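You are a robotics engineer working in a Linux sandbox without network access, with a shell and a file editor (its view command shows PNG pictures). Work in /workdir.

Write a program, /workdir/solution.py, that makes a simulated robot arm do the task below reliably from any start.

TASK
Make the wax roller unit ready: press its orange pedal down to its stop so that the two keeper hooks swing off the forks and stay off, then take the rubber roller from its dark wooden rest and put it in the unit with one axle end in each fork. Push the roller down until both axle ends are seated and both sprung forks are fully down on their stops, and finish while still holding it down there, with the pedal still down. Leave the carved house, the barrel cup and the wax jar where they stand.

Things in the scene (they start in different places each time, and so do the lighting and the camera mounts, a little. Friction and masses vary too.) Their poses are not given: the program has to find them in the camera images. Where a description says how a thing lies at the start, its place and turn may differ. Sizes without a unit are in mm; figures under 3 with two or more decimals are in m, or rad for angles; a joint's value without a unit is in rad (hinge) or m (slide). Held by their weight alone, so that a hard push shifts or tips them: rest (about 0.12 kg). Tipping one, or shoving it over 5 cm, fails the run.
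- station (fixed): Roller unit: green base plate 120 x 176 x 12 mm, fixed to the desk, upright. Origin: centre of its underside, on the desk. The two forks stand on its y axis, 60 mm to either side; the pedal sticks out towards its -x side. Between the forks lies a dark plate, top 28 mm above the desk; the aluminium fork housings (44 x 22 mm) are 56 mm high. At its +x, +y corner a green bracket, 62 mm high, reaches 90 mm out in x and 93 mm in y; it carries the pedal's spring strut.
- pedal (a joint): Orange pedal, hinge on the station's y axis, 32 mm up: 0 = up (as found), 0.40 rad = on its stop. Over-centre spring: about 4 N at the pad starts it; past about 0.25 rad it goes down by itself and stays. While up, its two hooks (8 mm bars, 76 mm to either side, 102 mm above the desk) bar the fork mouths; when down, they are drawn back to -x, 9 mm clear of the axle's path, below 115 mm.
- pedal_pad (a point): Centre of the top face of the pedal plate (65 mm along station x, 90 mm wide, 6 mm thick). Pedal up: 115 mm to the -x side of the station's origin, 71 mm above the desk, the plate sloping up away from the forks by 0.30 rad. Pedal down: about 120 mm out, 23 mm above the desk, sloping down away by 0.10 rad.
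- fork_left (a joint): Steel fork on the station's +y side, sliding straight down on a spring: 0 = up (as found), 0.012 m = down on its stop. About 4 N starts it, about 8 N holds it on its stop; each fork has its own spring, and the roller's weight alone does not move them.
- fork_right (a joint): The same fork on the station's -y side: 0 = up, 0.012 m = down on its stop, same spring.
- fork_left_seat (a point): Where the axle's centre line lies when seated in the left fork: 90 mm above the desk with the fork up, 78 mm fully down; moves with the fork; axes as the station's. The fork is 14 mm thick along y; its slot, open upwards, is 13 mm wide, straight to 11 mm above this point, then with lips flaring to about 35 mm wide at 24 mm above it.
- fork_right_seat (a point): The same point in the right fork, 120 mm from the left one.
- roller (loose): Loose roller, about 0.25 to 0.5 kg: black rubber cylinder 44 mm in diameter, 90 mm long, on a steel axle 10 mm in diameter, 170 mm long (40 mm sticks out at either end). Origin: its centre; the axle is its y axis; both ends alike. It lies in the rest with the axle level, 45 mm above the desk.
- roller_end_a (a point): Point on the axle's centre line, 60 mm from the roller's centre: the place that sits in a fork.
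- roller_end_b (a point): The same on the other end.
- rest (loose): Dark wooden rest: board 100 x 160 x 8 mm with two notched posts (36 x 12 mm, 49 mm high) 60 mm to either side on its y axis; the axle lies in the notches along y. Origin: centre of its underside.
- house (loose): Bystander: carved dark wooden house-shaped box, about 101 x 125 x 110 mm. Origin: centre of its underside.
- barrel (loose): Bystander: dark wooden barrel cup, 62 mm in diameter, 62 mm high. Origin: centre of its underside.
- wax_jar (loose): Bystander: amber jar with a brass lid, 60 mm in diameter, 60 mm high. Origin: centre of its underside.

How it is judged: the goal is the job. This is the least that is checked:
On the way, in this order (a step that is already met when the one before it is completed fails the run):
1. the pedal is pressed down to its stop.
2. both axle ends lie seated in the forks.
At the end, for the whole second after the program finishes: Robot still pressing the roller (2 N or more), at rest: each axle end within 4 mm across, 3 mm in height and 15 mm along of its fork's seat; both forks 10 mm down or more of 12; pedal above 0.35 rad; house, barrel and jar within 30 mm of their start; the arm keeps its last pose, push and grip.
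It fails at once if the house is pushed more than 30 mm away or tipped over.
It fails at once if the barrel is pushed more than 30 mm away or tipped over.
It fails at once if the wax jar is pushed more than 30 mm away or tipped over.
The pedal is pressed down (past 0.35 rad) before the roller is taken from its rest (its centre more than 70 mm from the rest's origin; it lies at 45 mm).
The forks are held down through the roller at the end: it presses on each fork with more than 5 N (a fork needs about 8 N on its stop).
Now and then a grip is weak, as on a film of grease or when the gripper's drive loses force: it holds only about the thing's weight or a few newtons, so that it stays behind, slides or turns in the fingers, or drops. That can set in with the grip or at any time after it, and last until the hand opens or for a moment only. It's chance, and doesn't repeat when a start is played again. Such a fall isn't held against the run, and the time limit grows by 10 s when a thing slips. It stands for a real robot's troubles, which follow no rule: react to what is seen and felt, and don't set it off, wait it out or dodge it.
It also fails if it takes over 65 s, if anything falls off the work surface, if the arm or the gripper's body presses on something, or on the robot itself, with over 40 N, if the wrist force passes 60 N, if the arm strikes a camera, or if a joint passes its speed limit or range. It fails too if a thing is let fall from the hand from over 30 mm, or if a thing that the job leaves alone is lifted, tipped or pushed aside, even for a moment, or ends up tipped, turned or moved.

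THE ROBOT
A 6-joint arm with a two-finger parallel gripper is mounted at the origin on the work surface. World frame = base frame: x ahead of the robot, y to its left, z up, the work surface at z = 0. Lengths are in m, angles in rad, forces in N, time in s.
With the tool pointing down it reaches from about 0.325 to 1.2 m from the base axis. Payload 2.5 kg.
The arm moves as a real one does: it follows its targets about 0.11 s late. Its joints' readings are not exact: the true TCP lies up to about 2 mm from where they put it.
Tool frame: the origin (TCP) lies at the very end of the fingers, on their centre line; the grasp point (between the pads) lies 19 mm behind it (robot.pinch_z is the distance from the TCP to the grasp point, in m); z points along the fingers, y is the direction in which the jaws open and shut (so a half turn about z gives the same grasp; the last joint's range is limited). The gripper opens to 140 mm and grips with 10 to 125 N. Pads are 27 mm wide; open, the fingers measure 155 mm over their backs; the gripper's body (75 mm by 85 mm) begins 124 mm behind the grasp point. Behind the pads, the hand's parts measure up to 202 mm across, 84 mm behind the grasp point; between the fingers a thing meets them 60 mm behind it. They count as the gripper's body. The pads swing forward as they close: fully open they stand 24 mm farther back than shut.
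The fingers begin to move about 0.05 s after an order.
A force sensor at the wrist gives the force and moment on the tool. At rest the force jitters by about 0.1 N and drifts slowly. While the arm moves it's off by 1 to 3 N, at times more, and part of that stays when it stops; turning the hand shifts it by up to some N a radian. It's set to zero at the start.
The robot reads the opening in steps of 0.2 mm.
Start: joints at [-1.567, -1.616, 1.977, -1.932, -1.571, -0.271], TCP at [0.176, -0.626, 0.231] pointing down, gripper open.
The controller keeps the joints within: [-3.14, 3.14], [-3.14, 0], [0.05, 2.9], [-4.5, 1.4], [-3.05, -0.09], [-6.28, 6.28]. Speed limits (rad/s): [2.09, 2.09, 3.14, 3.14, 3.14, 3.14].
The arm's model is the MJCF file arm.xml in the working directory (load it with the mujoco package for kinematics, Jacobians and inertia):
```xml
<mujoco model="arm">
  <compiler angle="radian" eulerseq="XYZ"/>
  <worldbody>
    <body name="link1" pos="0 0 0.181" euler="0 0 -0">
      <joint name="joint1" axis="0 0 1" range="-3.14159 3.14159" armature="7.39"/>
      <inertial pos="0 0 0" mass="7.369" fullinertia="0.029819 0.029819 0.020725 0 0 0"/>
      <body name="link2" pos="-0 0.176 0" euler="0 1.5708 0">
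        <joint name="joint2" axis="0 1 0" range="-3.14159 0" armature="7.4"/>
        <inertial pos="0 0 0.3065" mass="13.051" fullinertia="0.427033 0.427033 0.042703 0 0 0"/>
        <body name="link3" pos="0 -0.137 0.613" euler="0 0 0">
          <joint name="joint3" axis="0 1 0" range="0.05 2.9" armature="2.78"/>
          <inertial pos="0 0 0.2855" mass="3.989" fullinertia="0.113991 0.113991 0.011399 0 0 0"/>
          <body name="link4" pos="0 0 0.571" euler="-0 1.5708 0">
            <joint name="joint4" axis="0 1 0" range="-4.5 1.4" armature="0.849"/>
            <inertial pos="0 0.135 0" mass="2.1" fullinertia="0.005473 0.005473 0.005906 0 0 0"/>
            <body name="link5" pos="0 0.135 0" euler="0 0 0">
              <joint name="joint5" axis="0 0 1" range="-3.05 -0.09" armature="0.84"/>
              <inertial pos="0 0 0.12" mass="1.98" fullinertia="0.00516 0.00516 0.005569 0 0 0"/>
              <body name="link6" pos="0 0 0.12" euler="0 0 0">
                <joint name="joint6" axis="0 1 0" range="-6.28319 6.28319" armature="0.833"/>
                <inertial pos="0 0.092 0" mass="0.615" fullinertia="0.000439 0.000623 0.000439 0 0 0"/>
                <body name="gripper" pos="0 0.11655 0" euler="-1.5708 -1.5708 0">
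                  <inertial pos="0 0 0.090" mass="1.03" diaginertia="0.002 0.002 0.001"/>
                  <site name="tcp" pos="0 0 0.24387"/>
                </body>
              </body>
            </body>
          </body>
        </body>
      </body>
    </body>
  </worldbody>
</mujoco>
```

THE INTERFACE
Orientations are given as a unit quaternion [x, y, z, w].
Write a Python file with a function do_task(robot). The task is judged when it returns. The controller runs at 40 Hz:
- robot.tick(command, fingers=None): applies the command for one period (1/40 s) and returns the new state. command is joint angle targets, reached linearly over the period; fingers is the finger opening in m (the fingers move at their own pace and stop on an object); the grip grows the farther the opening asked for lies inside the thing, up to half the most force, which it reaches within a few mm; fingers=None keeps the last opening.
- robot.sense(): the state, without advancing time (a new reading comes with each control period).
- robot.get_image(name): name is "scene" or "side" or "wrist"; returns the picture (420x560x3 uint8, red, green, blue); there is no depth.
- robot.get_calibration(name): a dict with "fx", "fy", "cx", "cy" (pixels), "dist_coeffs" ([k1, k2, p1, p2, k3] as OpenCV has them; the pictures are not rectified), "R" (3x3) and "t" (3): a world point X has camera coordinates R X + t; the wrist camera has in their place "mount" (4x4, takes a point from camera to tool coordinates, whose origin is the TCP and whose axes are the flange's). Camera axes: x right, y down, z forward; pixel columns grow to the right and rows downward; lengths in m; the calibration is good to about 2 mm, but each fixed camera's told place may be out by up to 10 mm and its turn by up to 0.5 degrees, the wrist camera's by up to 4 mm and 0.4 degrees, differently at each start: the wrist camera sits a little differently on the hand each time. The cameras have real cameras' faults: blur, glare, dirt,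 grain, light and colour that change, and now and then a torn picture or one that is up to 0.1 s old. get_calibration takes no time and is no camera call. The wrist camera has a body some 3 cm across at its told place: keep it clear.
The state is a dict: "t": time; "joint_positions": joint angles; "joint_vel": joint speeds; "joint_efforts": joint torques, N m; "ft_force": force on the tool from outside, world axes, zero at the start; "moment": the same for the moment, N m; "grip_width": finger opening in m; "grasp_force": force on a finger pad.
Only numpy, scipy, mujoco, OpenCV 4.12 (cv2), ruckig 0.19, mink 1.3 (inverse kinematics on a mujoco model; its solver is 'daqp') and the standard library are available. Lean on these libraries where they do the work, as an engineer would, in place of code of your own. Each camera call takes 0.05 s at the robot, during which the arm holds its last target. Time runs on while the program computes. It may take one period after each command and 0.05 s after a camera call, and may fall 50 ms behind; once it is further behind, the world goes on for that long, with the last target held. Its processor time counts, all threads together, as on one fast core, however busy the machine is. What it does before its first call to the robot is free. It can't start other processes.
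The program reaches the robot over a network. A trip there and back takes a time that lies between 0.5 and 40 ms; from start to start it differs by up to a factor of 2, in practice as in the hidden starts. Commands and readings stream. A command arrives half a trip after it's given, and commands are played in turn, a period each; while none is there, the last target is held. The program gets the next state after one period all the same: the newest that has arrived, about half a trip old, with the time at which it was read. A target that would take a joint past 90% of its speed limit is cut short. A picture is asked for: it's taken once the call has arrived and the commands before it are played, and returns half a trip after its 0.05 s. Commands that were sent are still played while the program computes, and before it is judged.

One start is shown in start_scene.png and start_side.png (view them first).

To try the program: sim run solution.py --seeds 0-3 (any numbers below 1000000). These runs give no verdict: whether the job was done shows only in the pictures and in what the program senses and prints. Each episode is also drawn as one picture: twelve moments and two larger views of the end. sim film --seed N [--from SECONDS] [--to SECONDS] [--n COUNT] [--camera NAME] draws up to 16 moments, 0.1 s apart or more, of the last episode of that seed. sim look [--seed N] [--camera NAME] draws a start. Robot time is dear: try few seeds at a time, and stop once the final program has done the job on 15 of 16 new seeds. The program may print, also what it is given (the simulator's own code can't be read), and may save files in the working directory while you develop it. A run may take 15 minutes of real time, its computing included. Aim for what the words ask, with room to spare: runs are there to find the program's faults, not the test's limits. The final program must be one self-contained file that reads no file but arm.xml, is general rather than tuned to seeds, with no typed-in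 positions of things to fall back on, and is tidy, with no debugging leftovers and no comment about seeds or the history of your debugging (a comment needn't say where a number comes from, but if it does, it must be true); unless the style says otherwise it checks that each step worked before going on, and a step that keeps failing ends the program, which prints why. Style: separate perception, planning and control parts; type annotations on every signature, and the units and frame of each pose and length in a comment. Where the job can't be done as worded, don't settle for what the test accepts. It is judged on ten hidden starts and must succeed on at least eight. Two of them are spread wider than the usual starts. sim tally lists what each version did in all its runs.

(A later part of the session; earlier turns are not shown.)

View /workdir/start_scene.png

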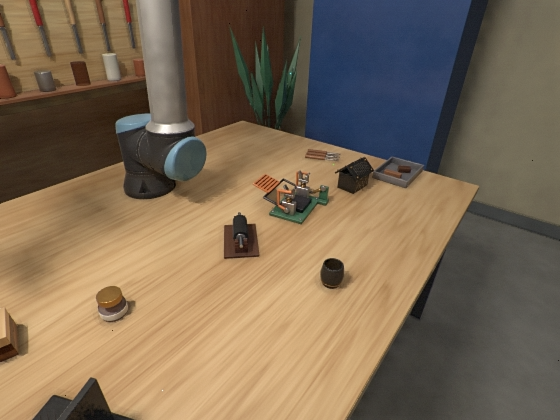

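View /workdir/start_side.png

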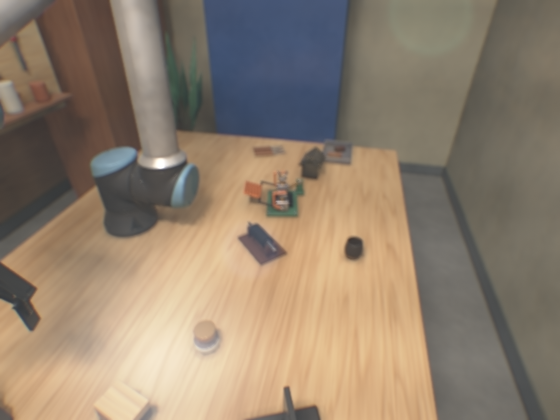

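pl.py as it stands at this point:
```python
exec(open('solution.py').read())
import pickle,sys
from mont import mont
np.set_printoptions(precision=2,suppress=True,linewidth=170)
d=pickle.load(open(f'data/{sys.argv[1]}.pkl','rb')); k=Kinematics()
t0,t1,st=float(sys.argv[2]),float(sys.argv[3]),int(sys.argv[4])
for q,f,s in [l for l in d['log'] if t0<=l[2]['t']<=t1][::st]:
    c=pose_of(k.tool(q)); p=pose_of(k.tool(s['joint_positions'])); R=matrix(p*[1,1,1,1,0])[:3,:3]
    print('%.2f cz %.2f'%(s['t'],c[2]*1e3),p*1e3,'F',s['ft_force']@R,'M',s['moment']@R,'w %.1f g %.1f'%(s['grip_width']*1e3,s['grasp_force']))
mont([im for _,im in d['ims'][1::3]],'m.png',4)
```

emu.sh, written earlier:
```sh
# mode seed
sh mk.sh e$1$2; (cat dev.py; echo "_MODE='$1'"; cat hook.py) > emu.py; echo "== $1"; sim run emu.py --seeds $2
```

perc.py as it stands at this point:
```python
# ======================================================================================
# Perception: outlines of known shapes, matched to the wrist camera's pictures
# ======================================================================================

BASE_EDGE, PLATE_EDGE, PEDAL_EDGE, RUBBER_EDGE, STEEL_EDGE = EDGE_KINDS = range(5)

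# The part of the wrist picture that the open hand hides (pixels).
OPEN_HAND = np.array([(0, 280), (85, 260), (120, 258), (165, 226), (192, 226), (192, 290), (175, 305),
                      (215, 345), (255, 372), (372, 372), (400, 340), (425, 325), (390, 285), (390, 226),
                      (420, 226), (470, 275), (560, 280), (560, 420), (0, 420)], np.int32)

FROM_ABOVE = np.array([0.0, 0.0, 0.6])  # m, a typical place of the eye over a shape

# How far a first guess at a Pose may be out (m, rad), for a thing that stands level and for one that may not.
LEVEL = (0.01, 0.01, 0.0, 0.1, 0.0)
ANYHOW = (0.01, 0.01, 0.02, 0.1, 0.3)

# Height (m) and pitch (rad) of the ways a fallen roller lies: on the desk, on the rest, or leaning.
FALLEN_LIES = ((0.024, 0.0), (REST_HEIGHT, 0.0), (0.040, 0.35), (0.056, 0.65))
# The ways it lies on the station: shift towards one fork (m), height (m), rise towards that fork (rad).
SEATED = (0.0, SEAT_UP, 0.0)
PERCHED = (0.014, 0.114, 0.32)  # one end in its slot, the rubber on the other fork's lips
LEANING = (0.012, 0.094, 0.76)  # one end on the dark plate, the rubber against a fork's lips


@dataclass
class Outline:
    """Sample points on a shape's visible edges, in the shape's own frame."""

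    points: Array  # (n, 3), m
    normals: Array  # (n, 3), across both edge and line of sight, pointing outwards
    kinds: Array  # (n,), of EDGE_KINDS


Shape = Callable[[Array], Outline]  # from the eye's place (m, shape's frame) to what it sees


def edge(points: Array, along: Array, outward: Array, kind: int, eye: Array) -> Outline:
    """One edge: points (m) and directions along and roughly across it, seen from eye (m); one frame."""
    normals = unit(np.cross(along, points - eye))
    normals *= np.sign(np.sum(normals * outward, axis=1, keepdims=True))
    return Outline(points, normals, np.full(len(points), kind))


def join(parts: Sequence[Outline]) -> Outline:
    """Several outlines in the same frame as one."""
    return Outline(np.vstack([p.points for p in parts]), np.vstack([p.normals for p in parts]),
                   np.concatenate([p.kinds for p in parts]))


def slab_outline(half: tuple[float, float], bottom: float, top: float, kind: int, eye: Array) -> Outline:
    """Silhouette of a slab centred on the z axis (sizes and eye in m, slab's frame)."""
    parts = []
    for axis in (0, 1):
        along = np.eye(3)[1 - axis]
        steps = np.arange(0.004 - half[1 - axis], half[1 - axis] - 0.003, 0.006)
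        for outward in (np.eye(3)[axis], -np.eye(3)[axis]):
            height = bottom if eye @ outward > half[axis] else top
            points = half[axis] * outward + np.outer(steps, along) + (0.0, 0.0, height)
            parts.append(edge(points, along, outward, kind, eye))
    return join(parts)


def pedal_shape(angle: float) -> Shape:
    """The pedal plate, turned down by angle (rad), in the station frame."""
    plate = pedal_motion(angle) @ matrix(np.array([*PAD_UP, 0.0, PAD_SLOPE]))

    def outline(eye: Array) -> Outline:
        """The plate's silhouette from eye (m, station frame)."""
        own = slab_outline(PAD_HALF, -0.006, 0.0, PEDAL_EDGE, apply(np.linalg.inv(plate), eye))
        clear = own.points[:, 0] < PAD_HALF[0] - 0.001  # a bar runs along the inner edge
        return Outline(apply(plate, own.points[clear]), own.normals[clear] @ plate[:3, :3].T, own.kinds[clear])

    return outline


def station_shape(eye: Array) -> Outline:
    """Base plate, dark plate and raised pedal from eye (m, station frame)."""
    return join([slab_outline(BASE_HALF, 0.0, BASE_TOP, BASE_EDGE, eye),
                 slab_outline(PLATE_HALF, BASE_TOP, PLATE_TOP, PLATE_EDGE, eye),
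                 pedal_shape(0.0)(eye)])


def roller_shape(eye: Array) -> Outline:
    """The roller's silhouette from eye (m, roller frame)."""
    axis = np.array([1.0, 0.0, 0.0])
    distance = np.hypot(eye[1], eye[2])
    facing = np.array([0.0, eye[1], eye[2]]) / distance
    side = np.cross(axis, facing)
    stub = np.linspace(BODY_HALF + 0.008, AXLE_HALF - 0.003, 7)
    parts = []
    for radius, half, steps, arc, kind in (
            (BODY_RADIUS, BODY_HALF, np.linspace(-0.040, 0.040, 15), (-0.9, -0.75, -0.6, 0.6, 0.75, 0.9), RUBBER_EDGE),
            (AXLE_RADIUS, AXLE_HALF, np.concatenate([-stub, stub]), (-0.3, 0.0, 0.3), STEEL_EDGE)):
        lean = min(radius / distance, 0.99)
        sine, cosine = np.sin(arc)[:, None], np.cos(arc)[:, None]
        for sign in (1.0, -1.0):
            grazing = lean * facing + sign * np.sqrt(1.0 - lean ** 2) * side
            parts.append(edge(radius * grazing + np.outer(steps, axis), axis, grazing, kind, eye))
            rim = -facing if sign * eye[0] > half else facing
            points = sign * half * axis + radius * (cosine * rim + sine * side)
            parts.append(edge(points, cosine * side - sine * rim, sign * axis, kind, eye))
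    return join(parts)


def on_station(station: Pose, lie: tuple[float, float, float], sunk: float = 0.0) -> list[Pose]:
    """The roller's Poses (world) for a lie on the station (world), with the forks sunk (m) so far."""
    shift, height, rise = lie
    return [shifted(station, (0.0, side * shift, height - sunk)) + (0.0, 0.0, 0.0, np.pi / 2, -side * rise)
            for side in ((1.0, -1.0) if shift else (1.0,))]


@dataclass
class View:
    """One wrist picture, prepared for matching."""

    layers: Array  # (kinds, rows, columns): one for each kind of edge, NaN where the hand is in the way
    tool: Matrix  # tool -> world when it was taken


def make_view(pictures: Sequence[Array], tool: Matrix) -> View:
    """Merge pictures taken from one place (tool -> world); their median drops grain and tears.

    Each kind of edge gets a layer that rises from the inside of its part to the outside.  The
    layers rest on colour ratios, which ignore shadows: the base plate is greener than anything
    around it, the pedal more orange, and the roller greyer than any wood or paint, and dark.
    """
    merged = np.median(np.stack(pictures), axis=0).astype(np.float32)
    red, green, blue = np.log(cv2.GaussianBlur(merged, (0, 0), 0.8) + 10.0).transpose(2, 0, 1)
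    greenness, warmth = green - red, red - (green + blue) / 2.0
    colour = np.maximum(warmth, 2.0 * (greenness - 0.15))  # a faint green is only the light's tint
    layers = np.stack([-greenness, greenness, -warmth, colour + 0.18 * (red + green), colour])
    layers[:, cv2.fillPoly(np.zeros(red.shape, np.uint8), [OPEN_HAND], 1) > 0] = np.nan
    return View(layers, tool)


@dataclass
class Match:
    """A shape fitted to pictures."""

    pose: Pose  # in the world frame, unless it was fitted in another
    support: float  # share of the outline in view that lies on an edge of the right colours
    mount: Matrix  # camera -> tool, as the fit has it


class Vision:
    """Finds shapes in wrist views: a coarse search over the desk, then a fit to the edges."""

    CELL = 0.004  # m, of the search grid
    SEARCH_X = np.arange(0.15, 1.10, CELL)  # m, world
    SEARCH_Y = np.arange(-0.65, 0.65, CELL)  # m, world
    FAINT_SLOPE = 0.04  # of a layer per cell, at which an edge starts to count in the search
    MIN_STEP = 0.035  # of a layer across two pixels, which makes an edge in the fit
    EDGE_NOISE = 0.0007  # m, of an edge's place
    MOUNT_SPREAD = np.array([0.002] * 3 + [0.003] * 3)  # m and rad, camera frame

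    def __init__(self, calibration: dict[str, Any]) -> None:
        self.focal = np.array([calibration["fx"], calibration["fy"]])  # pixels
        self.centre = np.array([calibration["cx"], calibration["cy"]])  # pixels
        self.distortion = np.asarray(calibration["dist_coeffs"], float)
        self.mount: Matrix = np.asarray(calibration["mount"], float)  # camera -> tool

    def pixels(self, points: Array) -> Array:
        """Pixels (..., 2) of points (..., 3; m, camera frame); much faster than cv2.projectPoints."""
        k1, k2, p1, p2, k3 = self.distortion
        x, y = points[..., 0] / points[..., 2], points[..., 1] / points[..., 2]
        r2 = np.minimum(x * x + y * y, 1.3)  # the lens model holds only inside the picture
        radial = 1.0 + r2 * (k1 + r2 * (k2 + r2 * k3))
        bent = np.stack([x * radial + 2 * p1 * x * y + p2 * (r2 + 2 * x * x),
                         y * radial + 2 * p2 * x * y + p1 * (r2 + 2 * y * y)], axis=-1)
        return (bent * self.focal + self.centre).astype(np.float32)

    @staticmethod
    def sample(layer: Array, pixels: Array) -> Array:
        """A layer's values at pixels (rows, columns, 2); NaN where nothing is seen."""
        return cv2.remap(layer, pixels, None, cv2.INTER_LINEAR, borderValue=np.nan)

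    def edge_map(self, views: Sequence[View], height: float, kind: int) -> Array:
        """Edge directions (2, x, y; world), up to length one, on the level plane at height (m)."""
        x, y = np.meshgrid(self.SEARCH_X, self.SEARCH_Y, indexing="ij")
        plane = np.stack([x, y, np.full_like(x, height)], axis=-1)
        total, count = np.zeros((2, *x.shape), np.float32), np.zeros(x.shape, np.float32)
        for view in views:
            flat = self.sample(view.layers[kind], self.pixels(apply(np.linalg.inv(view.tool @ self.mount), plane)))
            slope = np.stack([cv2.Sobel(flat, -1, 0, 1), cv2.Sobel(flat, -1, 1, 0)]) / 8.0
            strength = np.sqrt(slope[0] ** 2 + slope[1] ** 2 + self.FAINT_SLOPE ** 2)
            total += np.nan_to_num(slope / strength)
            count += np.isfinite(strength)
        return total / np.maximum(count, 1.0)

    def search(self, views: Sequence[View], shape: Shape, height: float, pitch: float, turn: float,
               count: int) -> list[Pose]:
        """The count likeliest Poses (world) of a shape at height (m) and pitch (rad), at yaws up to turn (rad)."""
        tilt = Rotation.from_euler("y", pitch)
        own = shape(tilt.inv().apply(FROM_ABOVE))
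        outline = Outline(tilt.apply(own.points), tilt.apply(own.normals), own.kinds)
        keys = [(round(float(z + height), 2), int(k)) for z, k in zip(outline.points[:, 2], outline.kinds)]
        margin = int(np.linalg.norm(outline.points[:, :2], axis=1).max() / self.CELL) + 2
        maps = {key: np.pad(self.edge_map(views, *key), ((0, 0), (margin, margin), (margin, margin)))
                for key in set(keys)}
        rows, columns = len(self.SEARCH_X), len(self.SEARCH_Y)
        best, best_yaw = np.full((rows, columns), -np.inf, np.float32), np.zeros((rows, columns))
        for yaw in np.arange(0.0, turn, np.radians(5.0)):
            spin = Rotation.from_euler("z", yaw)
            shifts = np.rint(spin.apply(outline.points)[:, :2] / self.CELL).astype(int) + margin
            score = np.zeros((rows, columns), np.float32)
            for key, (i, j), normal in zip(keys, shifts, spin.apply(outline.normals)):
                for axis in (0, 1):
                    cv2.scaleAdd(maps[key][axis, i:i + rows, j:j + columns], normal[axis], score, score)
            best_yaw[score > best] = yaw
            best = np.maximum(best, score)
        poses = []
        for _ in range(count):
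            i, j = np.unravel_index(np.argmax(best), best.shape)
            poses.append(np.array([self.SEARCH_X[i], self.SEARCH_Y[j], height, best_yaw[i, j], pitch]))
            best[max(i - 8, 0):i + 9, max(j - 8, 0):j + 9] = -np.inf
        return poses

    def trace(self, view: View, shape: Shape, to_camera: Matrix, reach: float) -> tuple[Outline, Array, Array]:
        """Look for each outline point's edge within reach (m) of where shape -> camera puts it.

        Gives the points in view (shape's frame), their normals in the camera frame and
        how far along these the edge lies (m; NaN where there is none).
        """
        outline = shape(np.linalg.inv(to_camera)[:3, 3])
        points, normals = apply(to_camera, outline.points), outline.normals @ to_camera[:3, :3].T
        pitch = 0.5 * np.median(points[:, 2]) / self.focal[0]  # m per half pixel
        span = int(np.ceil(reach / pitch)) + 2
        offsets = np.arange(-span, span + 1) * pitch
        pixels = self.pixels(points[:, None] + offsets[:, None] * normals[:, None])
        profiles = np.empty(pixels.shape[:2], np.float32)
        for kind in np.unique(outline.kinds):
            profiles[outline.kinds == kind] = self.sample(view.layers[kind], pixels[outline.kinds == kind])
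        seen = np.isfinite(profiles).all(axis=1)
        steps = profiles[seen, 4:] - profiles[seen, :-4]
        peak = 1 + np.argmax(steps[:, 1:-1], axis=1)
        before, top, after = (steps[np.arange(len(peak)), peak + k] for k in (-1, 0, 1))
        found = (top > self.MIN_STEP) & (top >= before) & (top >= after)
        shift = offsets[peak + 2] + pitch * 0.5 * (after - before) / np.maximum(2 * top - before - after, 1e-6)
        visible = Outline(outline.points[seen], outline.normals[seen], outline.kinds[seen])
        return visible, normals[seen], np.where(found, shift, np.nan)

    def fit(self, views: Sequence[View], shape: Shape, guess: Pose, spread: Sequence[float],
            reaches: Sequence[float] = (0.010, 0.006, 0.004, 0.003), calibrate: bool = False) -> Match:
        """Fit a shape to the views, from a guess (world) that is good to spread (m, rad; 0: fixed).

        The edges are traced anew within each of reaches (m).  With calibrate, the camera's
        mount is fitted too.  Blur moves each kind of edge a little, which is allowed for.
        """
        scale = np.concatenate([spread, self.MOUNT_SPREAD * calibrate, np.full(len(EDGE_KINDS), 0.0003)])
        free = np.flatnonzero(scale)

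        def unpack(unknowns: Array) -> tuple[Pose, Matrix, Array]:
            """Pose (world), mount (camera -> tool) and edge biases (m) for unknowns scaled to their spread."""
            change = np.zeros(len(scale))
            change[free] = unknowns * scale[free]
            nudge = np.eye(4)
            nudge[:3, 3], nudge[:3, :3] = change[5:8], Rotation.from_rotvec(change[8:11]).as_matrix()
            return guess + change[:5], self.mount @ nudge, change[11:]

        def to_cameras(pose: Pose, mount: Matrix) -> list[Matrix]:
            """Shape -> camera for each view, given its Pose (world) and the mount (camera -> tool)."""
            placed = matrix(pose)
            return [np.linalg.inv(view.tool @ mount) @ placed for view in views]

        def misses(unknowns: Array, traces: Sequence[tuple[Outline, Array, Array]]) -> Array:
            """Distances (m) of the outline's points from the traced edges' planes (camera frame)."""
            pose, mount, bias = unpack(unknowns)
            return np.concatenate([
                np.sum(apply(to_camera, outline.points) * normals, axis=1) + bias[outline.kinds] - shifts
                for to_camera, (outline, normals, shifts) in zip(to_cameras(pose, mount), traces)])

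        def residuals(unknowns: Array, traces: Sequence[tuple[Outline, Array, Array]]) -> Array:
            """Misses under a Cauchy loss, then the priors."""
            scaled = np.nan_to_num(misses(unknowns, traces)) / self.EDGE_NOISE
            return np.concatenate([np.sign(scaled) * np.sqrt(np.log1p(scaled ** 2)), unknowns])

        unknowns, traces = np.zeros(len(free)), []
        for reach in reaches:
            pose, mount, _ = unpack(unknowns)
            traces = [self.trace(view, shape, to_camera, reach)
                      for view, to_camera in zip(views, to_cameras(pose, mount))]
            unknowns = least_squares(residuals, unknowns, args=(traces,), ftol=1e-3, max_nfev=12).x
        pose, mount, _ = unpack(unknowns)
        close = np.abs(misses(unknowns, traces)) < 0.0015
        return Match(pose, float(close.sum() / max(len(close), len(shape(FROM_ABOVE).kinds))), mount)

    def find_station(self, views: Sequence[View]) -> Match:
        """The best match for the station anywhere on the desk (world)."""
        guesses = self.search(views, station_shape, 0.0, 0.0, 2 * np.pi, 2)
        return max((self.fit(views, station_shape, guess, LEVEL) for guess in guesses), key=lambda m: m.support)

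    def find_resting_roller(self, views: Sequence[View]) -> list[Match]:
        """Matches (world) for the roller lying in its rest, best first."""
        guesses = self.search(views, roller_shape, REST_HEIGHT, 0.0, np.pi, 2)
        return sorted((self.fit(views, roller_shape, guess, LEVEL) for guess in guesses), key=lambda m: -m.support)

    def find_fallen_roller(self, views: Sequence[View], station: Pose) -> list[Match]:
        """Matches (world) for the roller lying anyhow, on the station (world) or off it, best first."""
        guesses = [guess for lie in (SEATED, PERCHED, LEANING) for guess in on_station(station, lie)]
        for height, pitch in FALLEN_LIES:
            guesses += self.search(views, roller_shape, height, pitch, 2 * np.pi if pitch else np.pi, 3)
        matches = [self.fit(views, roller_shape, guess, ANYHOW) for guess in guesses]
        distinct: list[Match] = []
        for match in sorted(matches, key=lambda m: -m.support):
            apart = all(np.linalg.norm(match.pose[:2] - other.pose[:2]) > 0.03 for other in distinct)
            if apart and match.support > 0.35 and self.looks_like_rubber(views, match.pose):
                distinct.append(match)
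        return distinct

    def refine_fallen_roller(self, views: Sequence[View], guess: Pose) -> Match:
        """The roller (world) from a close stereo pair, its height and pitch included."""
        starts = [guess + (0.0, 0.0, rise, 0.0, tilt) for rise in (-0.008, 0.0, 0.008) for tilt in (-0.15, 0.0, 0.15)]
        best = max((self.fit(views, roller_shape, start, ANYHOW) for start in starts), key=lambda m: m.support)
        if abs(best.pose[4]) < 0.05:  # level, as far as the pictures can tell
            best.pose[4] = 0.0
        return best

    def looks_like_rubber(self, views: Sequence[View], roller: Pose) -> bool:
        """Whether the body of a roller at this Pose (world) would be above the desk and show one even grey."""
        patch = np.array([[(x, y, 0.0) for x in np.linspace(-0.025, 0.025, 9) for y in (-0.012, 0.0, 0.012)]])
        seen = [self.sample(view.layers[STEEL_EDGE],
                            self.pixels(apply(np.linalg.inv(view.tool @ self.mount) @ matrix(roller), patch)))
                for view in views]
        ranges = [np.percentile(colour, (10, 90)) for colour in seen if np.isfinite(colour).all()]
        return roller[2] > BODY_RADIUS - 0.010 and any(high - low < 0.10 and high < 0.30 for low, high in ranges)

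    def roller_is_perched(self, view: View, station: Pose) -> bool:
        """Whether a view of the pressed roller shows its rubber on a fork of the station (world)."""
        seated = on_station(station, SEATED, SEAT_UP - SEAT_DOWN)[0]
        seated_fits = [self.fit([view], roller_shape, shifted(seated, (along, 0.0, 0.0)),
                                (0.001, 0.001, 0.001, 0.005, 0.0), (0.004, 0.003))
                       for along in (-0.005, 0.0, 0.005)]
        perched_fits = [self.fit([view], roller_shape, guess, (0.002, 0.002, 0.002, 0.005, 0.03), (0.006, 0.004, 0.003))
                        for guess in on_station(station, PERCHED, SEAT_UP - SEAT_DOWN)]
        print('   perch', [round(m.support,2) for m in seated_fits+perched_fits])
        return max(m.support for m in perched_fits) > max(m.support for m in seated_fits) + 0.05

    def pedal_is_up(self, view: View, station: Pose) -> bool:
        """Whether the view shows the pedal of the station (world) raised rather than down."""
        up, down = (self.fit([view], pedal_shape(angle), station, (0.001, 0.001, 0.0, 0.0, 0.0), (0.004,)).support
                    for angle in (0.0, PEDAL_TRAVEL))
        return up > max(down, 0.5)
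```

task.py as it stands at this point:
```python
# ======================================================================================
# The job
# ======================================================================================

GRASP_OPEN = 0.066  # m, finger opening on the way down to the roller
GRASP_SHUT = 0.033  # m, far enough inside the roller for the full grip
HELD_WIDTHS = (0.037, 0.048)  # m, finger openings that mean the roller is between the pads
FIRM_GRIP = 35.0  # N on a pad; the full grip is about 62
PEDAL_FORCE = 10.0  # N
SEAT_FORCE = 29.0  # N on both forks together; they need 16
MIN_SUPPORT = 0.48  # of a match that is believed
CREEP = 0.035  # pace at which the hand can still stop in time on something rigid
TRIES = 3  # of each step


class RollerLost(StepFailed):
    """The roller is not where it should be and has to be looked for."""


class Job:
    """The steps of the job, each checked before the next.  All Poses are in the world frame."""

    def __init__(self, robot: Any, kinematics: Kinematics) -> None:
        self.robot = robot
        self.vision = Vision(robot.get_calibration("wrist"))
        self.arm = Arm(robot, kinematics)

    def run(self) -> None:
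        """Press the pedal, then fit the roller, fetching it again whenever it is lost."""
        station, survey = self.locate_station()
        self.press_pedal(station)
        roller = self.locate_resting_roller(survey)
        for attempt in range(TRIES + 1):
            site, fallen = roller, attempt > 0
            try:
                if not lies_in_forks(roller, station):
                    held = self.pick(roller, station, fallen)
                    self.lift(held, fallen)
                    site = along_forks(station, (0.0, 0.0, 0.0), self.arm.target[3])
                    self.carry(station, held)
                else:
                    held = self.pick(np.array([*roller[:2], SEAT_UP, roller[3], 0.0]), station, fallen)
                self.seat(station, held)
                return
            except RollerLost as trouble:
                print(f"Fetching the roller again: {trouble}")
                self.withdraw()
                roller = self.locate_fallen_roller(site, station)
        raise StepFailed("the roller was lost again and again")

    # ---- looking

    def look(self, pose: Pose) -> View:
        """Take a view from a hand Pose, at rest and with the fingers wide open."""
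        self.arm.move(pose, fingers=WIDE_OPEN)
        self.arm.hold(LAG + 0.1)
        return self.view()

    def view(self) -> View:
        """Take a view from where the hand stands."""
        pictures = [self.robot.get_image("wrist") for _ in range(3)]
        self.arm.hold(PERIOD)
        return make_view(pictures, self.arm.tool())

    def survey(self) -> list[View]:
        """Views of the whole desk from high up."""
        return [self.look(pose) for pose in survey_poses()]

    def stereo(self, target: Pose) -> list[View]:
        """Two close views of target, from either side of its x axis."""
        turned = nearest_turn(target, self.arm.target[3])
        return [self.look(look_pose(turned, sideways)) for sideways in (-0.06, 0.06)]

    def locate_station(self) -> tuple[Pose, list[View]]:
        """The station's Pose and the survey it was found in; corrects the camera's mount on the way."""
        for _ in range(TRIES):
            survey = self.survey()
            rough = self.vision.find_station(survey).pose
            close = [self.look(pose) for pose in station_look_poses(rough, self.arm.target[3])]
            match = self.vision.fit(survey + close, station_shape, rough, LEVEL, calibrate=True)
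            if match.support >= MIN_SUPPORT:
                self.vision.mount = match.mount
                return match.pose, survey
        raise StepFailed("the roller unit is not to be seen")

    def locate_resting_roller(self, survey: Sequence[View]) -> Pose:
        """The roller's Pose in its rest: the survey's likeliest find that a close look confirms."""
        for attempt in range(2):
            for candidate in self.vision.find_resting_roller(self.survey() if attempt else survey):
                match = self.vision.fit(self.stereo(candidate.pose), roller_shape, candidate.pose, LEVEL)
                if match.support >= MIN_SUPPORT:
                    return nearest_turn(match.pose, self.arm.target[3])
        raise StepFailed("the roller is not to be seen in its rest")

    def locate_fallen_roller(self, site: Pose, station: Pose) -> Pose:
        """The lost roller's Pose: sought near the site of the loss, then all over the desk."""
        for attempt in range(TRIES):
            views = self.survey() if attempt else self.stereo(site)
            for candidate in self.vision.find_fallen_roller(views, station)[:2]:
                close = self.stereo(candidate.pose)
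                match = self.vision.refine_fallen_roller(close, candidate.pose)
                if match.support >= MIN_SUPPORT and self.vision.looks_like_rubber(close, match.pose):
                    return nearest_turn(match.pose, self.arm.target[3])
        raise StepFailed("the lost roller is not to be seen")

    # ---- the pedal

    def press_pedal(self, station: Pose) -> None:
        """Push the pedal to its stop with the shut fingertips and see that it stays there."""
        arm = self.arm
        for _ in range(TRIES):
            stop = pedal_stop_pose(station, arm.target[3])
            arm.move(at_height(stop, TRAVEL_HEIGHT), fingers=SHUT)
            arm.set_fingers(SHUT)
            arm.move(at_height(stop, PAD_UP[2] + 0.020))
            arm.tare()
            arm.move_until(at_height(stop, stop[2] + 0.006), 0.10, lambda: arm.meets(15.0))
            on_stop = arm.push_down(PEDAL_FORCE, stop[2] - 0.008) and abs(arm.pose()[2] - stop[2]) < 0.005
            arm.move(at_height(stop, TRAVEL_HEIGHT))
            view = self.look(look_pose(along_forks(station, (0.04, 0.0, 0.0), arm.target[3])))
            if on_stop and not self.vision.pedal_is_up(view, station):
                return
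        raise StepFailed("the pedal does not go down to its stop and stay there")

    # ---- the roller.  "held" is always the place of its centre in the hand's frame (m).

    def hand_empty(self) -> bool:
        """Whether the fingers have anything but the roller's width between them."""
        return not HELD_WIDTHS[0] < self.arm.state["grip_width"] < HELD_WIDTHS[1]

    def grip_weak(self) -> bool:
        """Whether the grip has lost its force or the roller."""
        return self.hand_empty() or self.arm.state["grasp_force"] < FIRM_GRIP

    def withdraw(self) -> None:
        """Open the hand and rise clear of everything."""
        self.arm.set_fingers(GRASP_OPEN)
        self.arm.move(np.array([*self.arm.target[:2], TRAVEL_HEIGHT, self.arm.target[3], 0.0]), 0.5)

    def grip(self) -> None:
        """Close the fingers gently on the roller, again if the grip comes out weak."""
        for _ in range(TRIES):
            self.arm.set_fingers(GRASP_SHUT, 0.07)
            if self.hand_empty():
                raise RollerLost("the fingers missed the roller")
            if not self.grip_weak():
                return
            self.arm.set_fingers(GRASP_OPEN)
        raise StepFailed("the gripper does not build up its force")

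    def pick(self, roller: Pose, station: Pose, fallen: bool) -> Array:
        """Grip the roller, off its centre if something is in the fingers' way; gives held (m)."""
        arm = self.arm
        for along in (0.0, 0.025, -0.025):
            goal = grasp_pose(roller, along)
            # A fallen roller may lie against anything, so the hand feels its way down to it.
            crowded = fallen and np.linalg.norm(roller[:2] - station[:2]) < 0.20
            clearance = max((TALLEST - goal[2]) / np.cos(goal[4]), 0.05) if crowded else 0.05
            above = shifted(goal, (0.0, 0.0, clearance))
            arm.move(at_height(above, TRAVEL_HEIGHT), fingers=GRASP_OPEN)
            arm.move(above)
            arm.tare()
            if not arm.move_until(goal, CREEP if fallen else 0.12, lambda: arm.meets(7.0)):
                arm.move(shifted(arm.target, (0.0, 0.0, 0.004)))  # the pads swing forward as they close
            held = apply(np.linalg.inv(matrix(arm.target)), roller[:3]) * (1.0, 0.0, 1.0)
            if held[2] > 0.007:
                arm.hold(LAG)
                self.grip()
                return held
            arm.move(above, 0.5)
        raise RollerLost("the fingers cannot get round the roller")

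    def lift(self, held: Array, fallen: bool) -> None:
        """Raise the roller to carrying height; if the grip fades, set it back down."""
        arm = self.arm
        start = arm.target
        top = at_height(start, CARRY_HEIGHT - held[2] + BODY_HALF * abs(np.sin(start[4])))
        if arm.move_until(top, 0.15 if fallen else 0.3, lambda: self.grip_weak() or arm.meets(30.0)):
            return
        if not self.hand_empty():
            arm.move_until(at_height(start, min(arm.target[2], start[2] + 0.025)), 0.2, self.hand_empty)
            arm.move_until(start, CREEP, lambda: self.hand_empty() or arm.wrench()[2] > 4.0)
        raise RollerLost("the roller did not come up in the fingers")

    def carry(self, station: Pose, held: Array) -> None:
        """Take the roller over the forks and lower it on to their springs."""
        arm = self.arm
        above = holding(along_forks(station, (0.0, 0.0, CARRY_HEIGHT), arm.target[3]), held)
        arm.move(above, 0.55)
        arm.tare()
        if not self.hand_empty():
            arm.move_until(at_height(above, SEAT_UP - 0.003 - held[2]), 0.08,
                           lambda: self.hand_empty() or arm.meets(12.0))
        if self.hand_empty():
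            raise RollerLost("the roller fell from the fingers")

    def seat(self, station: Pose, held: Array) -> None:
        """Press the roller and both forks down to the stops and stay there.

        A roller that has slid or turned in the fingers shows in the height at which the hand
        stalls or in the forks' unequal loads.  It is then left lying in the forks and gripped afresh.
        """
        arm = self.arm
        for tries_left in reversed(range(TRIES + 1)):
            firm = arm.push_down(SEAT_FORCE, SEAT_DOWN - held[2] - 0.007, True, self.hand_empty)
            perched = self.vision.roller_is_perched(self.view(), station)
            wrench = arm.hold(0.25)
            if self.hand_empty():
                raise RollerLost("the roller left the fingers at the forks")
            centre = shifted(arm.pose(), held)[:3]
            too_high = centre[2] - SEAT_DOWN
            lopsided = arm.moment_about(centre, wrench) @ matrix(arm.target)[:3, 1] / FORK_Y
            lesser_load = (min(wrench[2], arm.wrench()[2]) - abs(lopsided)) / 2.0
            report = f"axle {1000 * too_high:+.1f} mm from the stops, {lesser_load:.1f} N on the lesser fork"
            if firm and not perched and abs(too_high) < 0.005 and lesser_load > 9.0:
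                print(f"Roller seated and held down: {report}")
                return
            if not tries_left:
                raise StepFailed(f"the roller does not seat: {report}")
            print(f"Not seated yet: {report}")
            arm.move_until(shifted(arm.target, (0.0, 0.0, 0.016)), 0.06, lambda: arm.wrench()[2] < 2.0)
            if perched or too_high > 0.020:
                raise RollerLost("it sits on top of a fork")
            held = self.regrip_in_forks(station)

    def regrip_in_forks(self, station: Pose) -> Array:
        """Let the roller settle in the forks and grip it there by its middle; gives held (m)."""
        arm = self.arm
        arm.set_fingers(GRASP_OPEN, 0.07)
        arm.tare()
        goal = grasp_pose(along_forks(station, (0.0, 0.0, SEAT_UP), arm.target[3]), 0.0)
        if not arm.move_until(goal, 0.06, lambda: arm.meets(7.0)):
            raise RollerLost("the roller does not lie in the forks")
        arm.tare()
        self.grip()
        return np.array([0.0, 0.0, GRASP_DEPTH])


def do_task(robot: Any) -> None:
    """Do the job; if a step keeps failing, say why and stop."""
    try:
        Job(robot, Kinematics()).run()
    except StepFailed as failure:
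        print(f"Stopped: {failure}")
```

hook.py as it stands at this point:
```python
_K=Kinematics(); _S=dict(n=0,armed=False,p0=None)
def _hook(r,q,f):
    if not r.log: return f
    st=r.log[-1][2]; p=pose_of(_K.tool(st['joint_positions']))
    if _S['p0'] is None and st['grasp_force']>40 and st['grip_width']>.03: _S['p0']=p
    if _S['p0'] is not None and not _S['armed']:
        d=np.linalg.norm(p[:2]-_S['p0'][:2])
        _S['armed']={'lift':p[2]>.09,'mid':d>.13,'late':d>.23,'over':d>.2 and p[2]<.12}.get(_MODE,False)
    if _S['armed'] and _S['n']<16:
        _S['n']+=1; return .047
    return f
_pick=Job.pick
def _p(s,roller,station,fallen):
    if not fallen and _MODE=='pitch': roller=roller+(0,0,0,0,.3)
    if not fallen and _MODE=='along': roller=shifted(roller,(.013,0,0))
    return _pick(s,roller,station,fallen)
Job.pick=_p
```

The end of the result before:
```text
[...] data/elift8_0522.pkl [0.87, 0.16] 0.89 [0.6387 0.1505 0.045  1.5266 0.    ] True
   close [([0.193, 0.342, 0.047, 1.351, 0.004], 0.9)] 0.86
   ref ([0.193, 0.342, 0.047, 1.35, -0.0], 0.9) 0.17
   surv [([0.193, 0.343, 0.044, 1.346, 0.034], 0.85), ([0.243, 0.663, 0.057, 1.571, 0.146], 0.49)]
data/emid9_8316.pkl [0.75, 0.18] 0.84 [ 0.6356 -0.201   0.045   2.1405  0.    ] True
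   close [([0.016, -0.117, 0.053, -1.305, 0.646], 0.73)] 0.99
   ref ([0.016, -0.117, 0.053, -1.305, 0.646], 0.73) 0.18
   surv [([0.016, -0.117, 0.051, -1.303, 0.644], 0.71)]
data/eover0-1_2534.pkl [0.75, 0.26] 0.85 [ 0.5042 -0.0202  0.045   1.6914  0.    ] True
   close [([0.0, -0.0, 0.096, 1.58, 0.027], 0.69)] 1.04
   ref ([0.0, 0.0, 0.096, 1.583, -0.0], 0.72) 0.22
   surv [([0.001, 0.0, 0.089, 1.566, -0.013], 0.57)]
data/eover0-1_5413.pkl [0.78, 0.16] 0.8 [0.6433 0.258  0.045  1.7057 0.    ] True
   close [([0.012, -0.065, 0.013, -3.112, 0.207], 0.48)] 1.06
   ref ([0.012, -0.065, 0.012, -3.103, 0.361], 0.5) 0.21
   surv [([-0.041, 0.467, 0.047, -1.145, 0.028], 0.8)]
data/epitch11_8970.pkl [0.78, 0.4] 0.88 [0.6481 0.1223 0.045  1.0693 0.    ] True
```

```bash
cd /workdir; python - <<'E'
def rep(s,a,b):
    assert a in s,a
    return s.replace(a,b)
s=open('perc.py').read()
s=rep(s,'''Pose (world) would be above the desk and show one even grey."""''','''Pose (world) shows one even grey."""''')
s=rep(s,"return roller[2] > BODY_RADIUS - 0.010 and any(","return any(")
s=rep(s,"if apart and match.support > 0.35 and self.looks_like_rubber(views, match.pose):","if apart and match.support > 0.35 and self.is_plausible(views, match.pose, station):")
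s=rep(s,'''    def looks_like_rubber(self, views: Sequence[View], roller: Pose) -> bool:
        """Whether the body of a roller at this Pose (world) shows one even grey."""
''','''    def is_plausible(self, views: Sequence[View], roller: Pose, station: Pose) -> bool:
        """Whether a roller here is clear of desk and station (world Poses) and shows one even grey."""
        over_base = np.all(np.abs(apply(np.linalg.inv(matrix(station)), roller[:3])[:2]) < BASE_HALF)
        lowest = roller[2] - max(BODY_RADIUS, AXLE_HALF * abs(np.sin(roller[4])))
        if lowest < (BASE_TOP if over_base else 0.0) - 0.008:
            return False
''')
open('perc.py','w').write(s)
s=open('task.py').read()
s=rep(s,"self.vision.looks_like_rubber(close, match.pose)","self.vision.is_plausible(close, match.pose, station)")
s=rep(s,"MIN_SUPPORT = 0.48","MIN_SUPPORT = 0.45")
s=rep(s,'''            crowded = fallen and np.linalg.norm(roller[:2] - station[:2]) < 0.20
''','').replace("if crowded else","if fallen else").replace("def pick(self, roller: Pose, station: Pose, fallen","def pick(self, roller: Pose, fallen").replace("self.pick(roller, station, fallen)","self.pick(roller, fallen)").replace("0.0]), station, fallen)","0.0]), fallen)")
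open('task.py','w').write(s)
s=open('hook.py').read().replace("roller,station,fallen","roller,fallen"); open('hook.py','w').write(s)
E
(sh emu.sh over 10; sh emu.sh late 3; sh emu.sh along 12;  sh emu.sh mid 0) | grep -vE "find_station|locate_station|pedal_is|find_resting"
```

```text
== over
seed 10: ran (43.93 s, 2.12 s of it while the program computed)
  peaks (forces smoothed over 0.04 s; joint_speed as a share of its limit): {'wrist_N': 30.58, 'joint_speed': 0.67}
  printed:
      push_down (True, np.float64(0.023), 14.7917)
      pick (array([0.   , 0.   , 0.022]), 23.1083)
    Fetching the roller again: the roller fell from the fingers
      find_fallen_roller [([0.557, -0.113, 0.094, 7.638, 0.021], 0.66)]
      refine_fallen_roller (array([ 0.5572, -0.1123,  0.0947,  7.6398,  0.    ]), 0.68)
      pick (array([0.   , 0.   , 0.022]), 38.6333)
      push_down (True, np.float64(0.0557), 42.0833)
       perch [0.59, 0.57, 0.59, 0.28, 0.25]
    Roller seated and held down: axle -0.3 mm from the stops, 11.8 N on the lesser fork
    log eover10_1688 t 42.5833
seed 10 drawn, picture: /workdir/pics/film_22_10.png
1 run
== late
seed 3: ran (77.81 s, 5.59 s of it while the program computed)
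  peaks (forces smoothed over 0.04 s; joint_speed as a share of its limit): {'wrist_N': 31.16, 'joint_speed': 0.68}
  printed:
      push_down (True, np.float64(0.0229), 14.575)
      pick (array([0.   , 0.   , 0.022]), 23.0833)
    Fetching the roller again: the roller fell from the fingers
      find_fallen_roller [([0.485, 0.191, 0.103, 1.58, 0.247], 0.49)]
      refine_fallen_roller (array([0.4855, 0.1951, 0.1138, 1.6388, 0.4378]), 0.47)
      pick (array([-0.   ,  0.   ,  0.022]), 37.7)
    Fetching the roller again: the roller did not come up in the fingers
      find_fallen_roller [([0.482, 0.218, 0.125, 1.639, 0.066], 0.45)]
      refine_fallen_roller (array([0.4831, 0.2111, 0.1287, 1.6672, 0.169 ]), 0.44)
      find_fallen_roller [([0.483, 0.19, 0.094, 1.71, 0.72], 0.44), ([0.632, 0.518, 0.053, 2.27, 0.393], 0.37)]
      refine_fallen_roller (array([0.4835, 0.1903, 0.0879, 1.6678, 0.769 ]), 0.51)
      pick (array([0.   , 0.   , 0.022]), 60.9583)
      push_down (True, np.float64(0.057), 69.5083)
       perch [0.67, 0.57, 0.47, 0.22, 0.38]
    Not seated yet: axle +1.0 mm from the stops, 8.4 N on the lesser fork
      push_down (True, np.float64(0.0558), 75.95)
       perch [0.67, 0.62, 0.53, 0.2, 0.33]
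    Roller seated and held down: axle -0.2 mm from the stops, 12.9 N on the lesser fork
    log elate3_8677 t 76.4417
seed 3 drawn, picture: /workdir/pics/film_23_3.png
1 run
== along
seed 12: ran (50.93 s, 2.2 s of it while the program computed)
  peaks (forces smoothed over 0.04 s; joint_speed as a share of its limit): {'wrist_N': 29.45, 'joint_speed': 0.68}
  printed:
      push_down (True, np.float64(0.0229), 14.675)
      pick (array([0.   , 0.   , 0.022]), 22.9167)
      push_down (True, np.float64(0.0813), 30.3417)
       perch [0.28, 0.34, 0.22, 0.36, 0.5]
    Not seated yet: axle +25.3 mm from the stops, 4.2 N on the lesser fork
    Fetching the roller again: it sits on top of a fork
      find_fallen_roller [([0.485, 0.166, 0.114, 7.666, 0.297], 0.71)]
      refine_fallen_roller (array([0.4847, 0.1651, 0.1138, 7.6621, 0.3038]), 0.71)
      pick (array([0.   , 0.   , 0.022]), 43.375)
      push_down (True, np.float64(0.0554), 49.075)
       perch [0.51, 0.58, 0.62, 0.41, 0.17]
    Roller seated and held down: axle -0.5 mm from the stops, 12.8 N on the lesser fork
    log ealong12_6978 t 49.575
seed 12 drawn, picture: /workdir/pics/film_24_12.png
1 run
== mid
seed 0: ran (56.71 s, 3.4 s of it while the program computed)
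  peaks (forces smoothed over 0.04 s; joint_speed as a share of its limit): {'wrist_N': 28.28, 'joint_speed': 0.68}
  printed:
      push_down (True, np.float64(0.023), 15.0)
      pick (array([0.   , 0.   , 0.022]), 23.5917)
    Fetching the roller again: the roller fell from the fingers
      find_fallen_roller []
      find_fallen_roller [([0.591, 0.054, 0.021, 1.512, -0.086], 0.89)]
      refine_fallen_roller (array([0.5907, 0.0534, 0.0249, 1.5139, 0.    ]), 0.97)
      pick (array([ 0.   , -0.   ,  0.016]), 48.475)
      push_down (True, np.float64(0.0648), 54.85)
       perch [0.61, 0.54, 0.58, 0.22, 0.37]
    Roller seated and held down: axle +2.8 mm from the stops, 11.6 N on the lesser fork
    log emid0_5413 t 55.3583
seed 0 drawn, picture: /workdir/pics/film_25_0.png
1 run
```

```bash
cd /workdir; python pl.py elate3_8677 37.3 40 4 | cut -c1-150; python -c "
import cv2,numpy as np
cv2.imwrite('m.png',np.vstack([np.hstack([cv2.imread(f'pics/{a}.png')[675:],cv2.imread(f'pics/{b}.png')[675:]]) for a,b in [('film_22_10','film_23_3'),('film_24_12','film_25_0')]]))"
```

View /workdir/m.png

```text
37.30 cz 93.85 [ 486.09  185.82   93.85 1638.75  437.78] F [-0.38  0.35  0.05] M [-0.01 -0.99  0.  ] w 54.1 g 0.0
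37.40 cz 93.85 [ 486.09  185.82   93.86 1638.75  437.78] F [-0.42  0.35  0.05] M [ 0.01 -1.   -0.01] w 47.1 g 0.0
37.50 cz 93.85 [ 486.12  185.85   93.94 1638.78  437.77] F [1.84 2.89 5.33] M [ 1.04 -0.89 -0.39] w 41.1 g 31.2
37.60 cz 93.85 [ 486.16  185.93   94.04 1638.81  437.65] F [1.95 3.24 5.7 ] M [ 1.08 -0.89 -0.41] w 39.1 g 61.2
37.70 cz 93.85 [ 486.16  185.93   94.04 1638.8   437.64] F [1.93 3.01 5.48] M [ 1.04 -0.91 -0.39] w 39.1 g 61.2
37.80 cz 95.71 [ 486.13  185.94   94.13 1638.83  437.6 ] F [2.74 2.29 3.6 ] M [ 0.72 -1.44 -0.23] w 38.9 g 61.3
37.90 cz 103.28 [ 485.66  185.84   96.34 1639.19  437.59] F [-0.12  0.03 -5.93] M [ 0.02 -1.86 -0.01] w 38.9 g 61.9
38.00 cz 101.41 [ 485.97  186.12  103.28 1638.96  437.12] F [4.1  1.88 1.29] M [ 0.49 -2.32 -0.28] w 34.4 g 34.9
38.10 cz 101.41 [ 486.35  186.24  103.36 1638.48  437.56] F [-0.62  0.64 -0.73] M [ 0.04 -0.99 -0.02] w 44.3 g 0.0
38.20 cz 101.41 [ 485.93  186.12  101.66 1638.81  437.78] F [-1.07  0.57 -0.07] M [ 0.01 -1.   -0.01] w 65.5 g 0.0
38.30 cz 101.41 [ 485.95  186.12  101.43 1638.79  437.79] F [-1.19  0.44 -0.03] M [-0. -1.  0.] w 66.0 g 0.0
38.40 cz 102.03 [ 485.96  186.1   101.42 1638.75  437.39] F [-0.95  0.64 -0.55] M [ 0.01 -1.01  0.02] w 66.0 g 0.0
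38.50 cz 106.13 [ 485.83  186.11  102.36 1638.97  430.51] F [-0.31  0.56 -0.51] M [ 0.01 -1.11  0.01] w 66.0 g 0.0
38.60 cz 113.48 [ 485.65  186.15  106.37 1639.32  403.57] F [-0.32  0.28 -0.53] M [ 0.03 -1.03 -0.01] w 66.0 g 0.0
38.70 cz 121.32 [ 485.79  186.16  113.32 1639.09  359.76] F [-0.46 -0.23 -0.2 ] M [ 0.   -0.86 -0.01] w 66.0 g 0.0
38.80 cz 129.15 [ 485.88  186.12  121.12 1638.82  310.89] F [-0.9   1.42  0.12] M [ 0.01 -0.74  0.02] w 66.0 g 0.0
38.90 cz 136.99 [ 485.91  186.09  128.97 1638.72  261.1 ] F [-0.33  2.41  0.36] M [ 0.01 -0.61 -0.01] w 66.0 g 0.0
39.00 cz 144.82 [ 485.92  186.08  136.81 1638.7   211.15] F [-1.45  1.76  0.53] M [ 0.02 -0.47 -0.  ] w 66.0 g 0.0
39.10 cz 152.66 [ 485.91  186.08  144.65 1638.71  161.16] F [-0.72 -0.12  1.22] M [ 0.01 -0.38 -0.  ] w 66.0 g 0.0
39.20 cz 160.48 [ 485.91  186.08  152.48 1638.74  111.18] F [-0.73  0.4   0.98] M [ 0.01 -0.26  0.01] w 66.0 g 0.0
39.30 cz 167.12 [ 485.93  186.08  160.21 1638.74   62.04] F [-0.46  0.62 -0.33] M [ 0.02 -0.11  0.01] w 66.0 g 0.0
39.40 cz 169.81 [ 486.09  186.02  166.52 1638.59   23.07] F [-1.53  0.73  0.62] M [0.01 0.07 0.01] w 66.0 g 0.0
39.50 cz 170.00 [ 486.18  185.94  169.42 1638.4     5.29] F [-0.42  0.42 -0.41] M [ 0.    0.05 -0.  ] w 66.0 g 0.0
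39.60 cz 170.00 [ 486.48  185.78  169.98 1638.52    1.  ] F [-0.22  1.45 -0.15] M [ 0.11 -0.04  0.  ] w 82.2 g 0.0
39.70 cz 170.00 [ 491.29  182.98  169.96 1638.91    0.13] F [0.38 3.27 0.05] M [ 0.28 -0.15  0.01] w 107.1 g 0.0
39.80 cz 170.00 [ 505.97  174.52  170.09 1639.15   -0.  ] F [ 0.28  2.55 -0.62] M [ 0.16 -0.08  0.01] w 132.1 g 0.0
39.90 cz 170.00 [ 525.98  162.87  170.18 1638.94    0.03] F [-0.66  0.86 -0.55] M [-0.08  0.08  0.01] w 140.1 g 0.0
40.00 cz 170.00 [ 541.51  153.64  170.1  1638.52    0.06] F [-1.29 -0.66  0.52] M [-0.24  0.18  0.02] w 140.1 g 0.0
```

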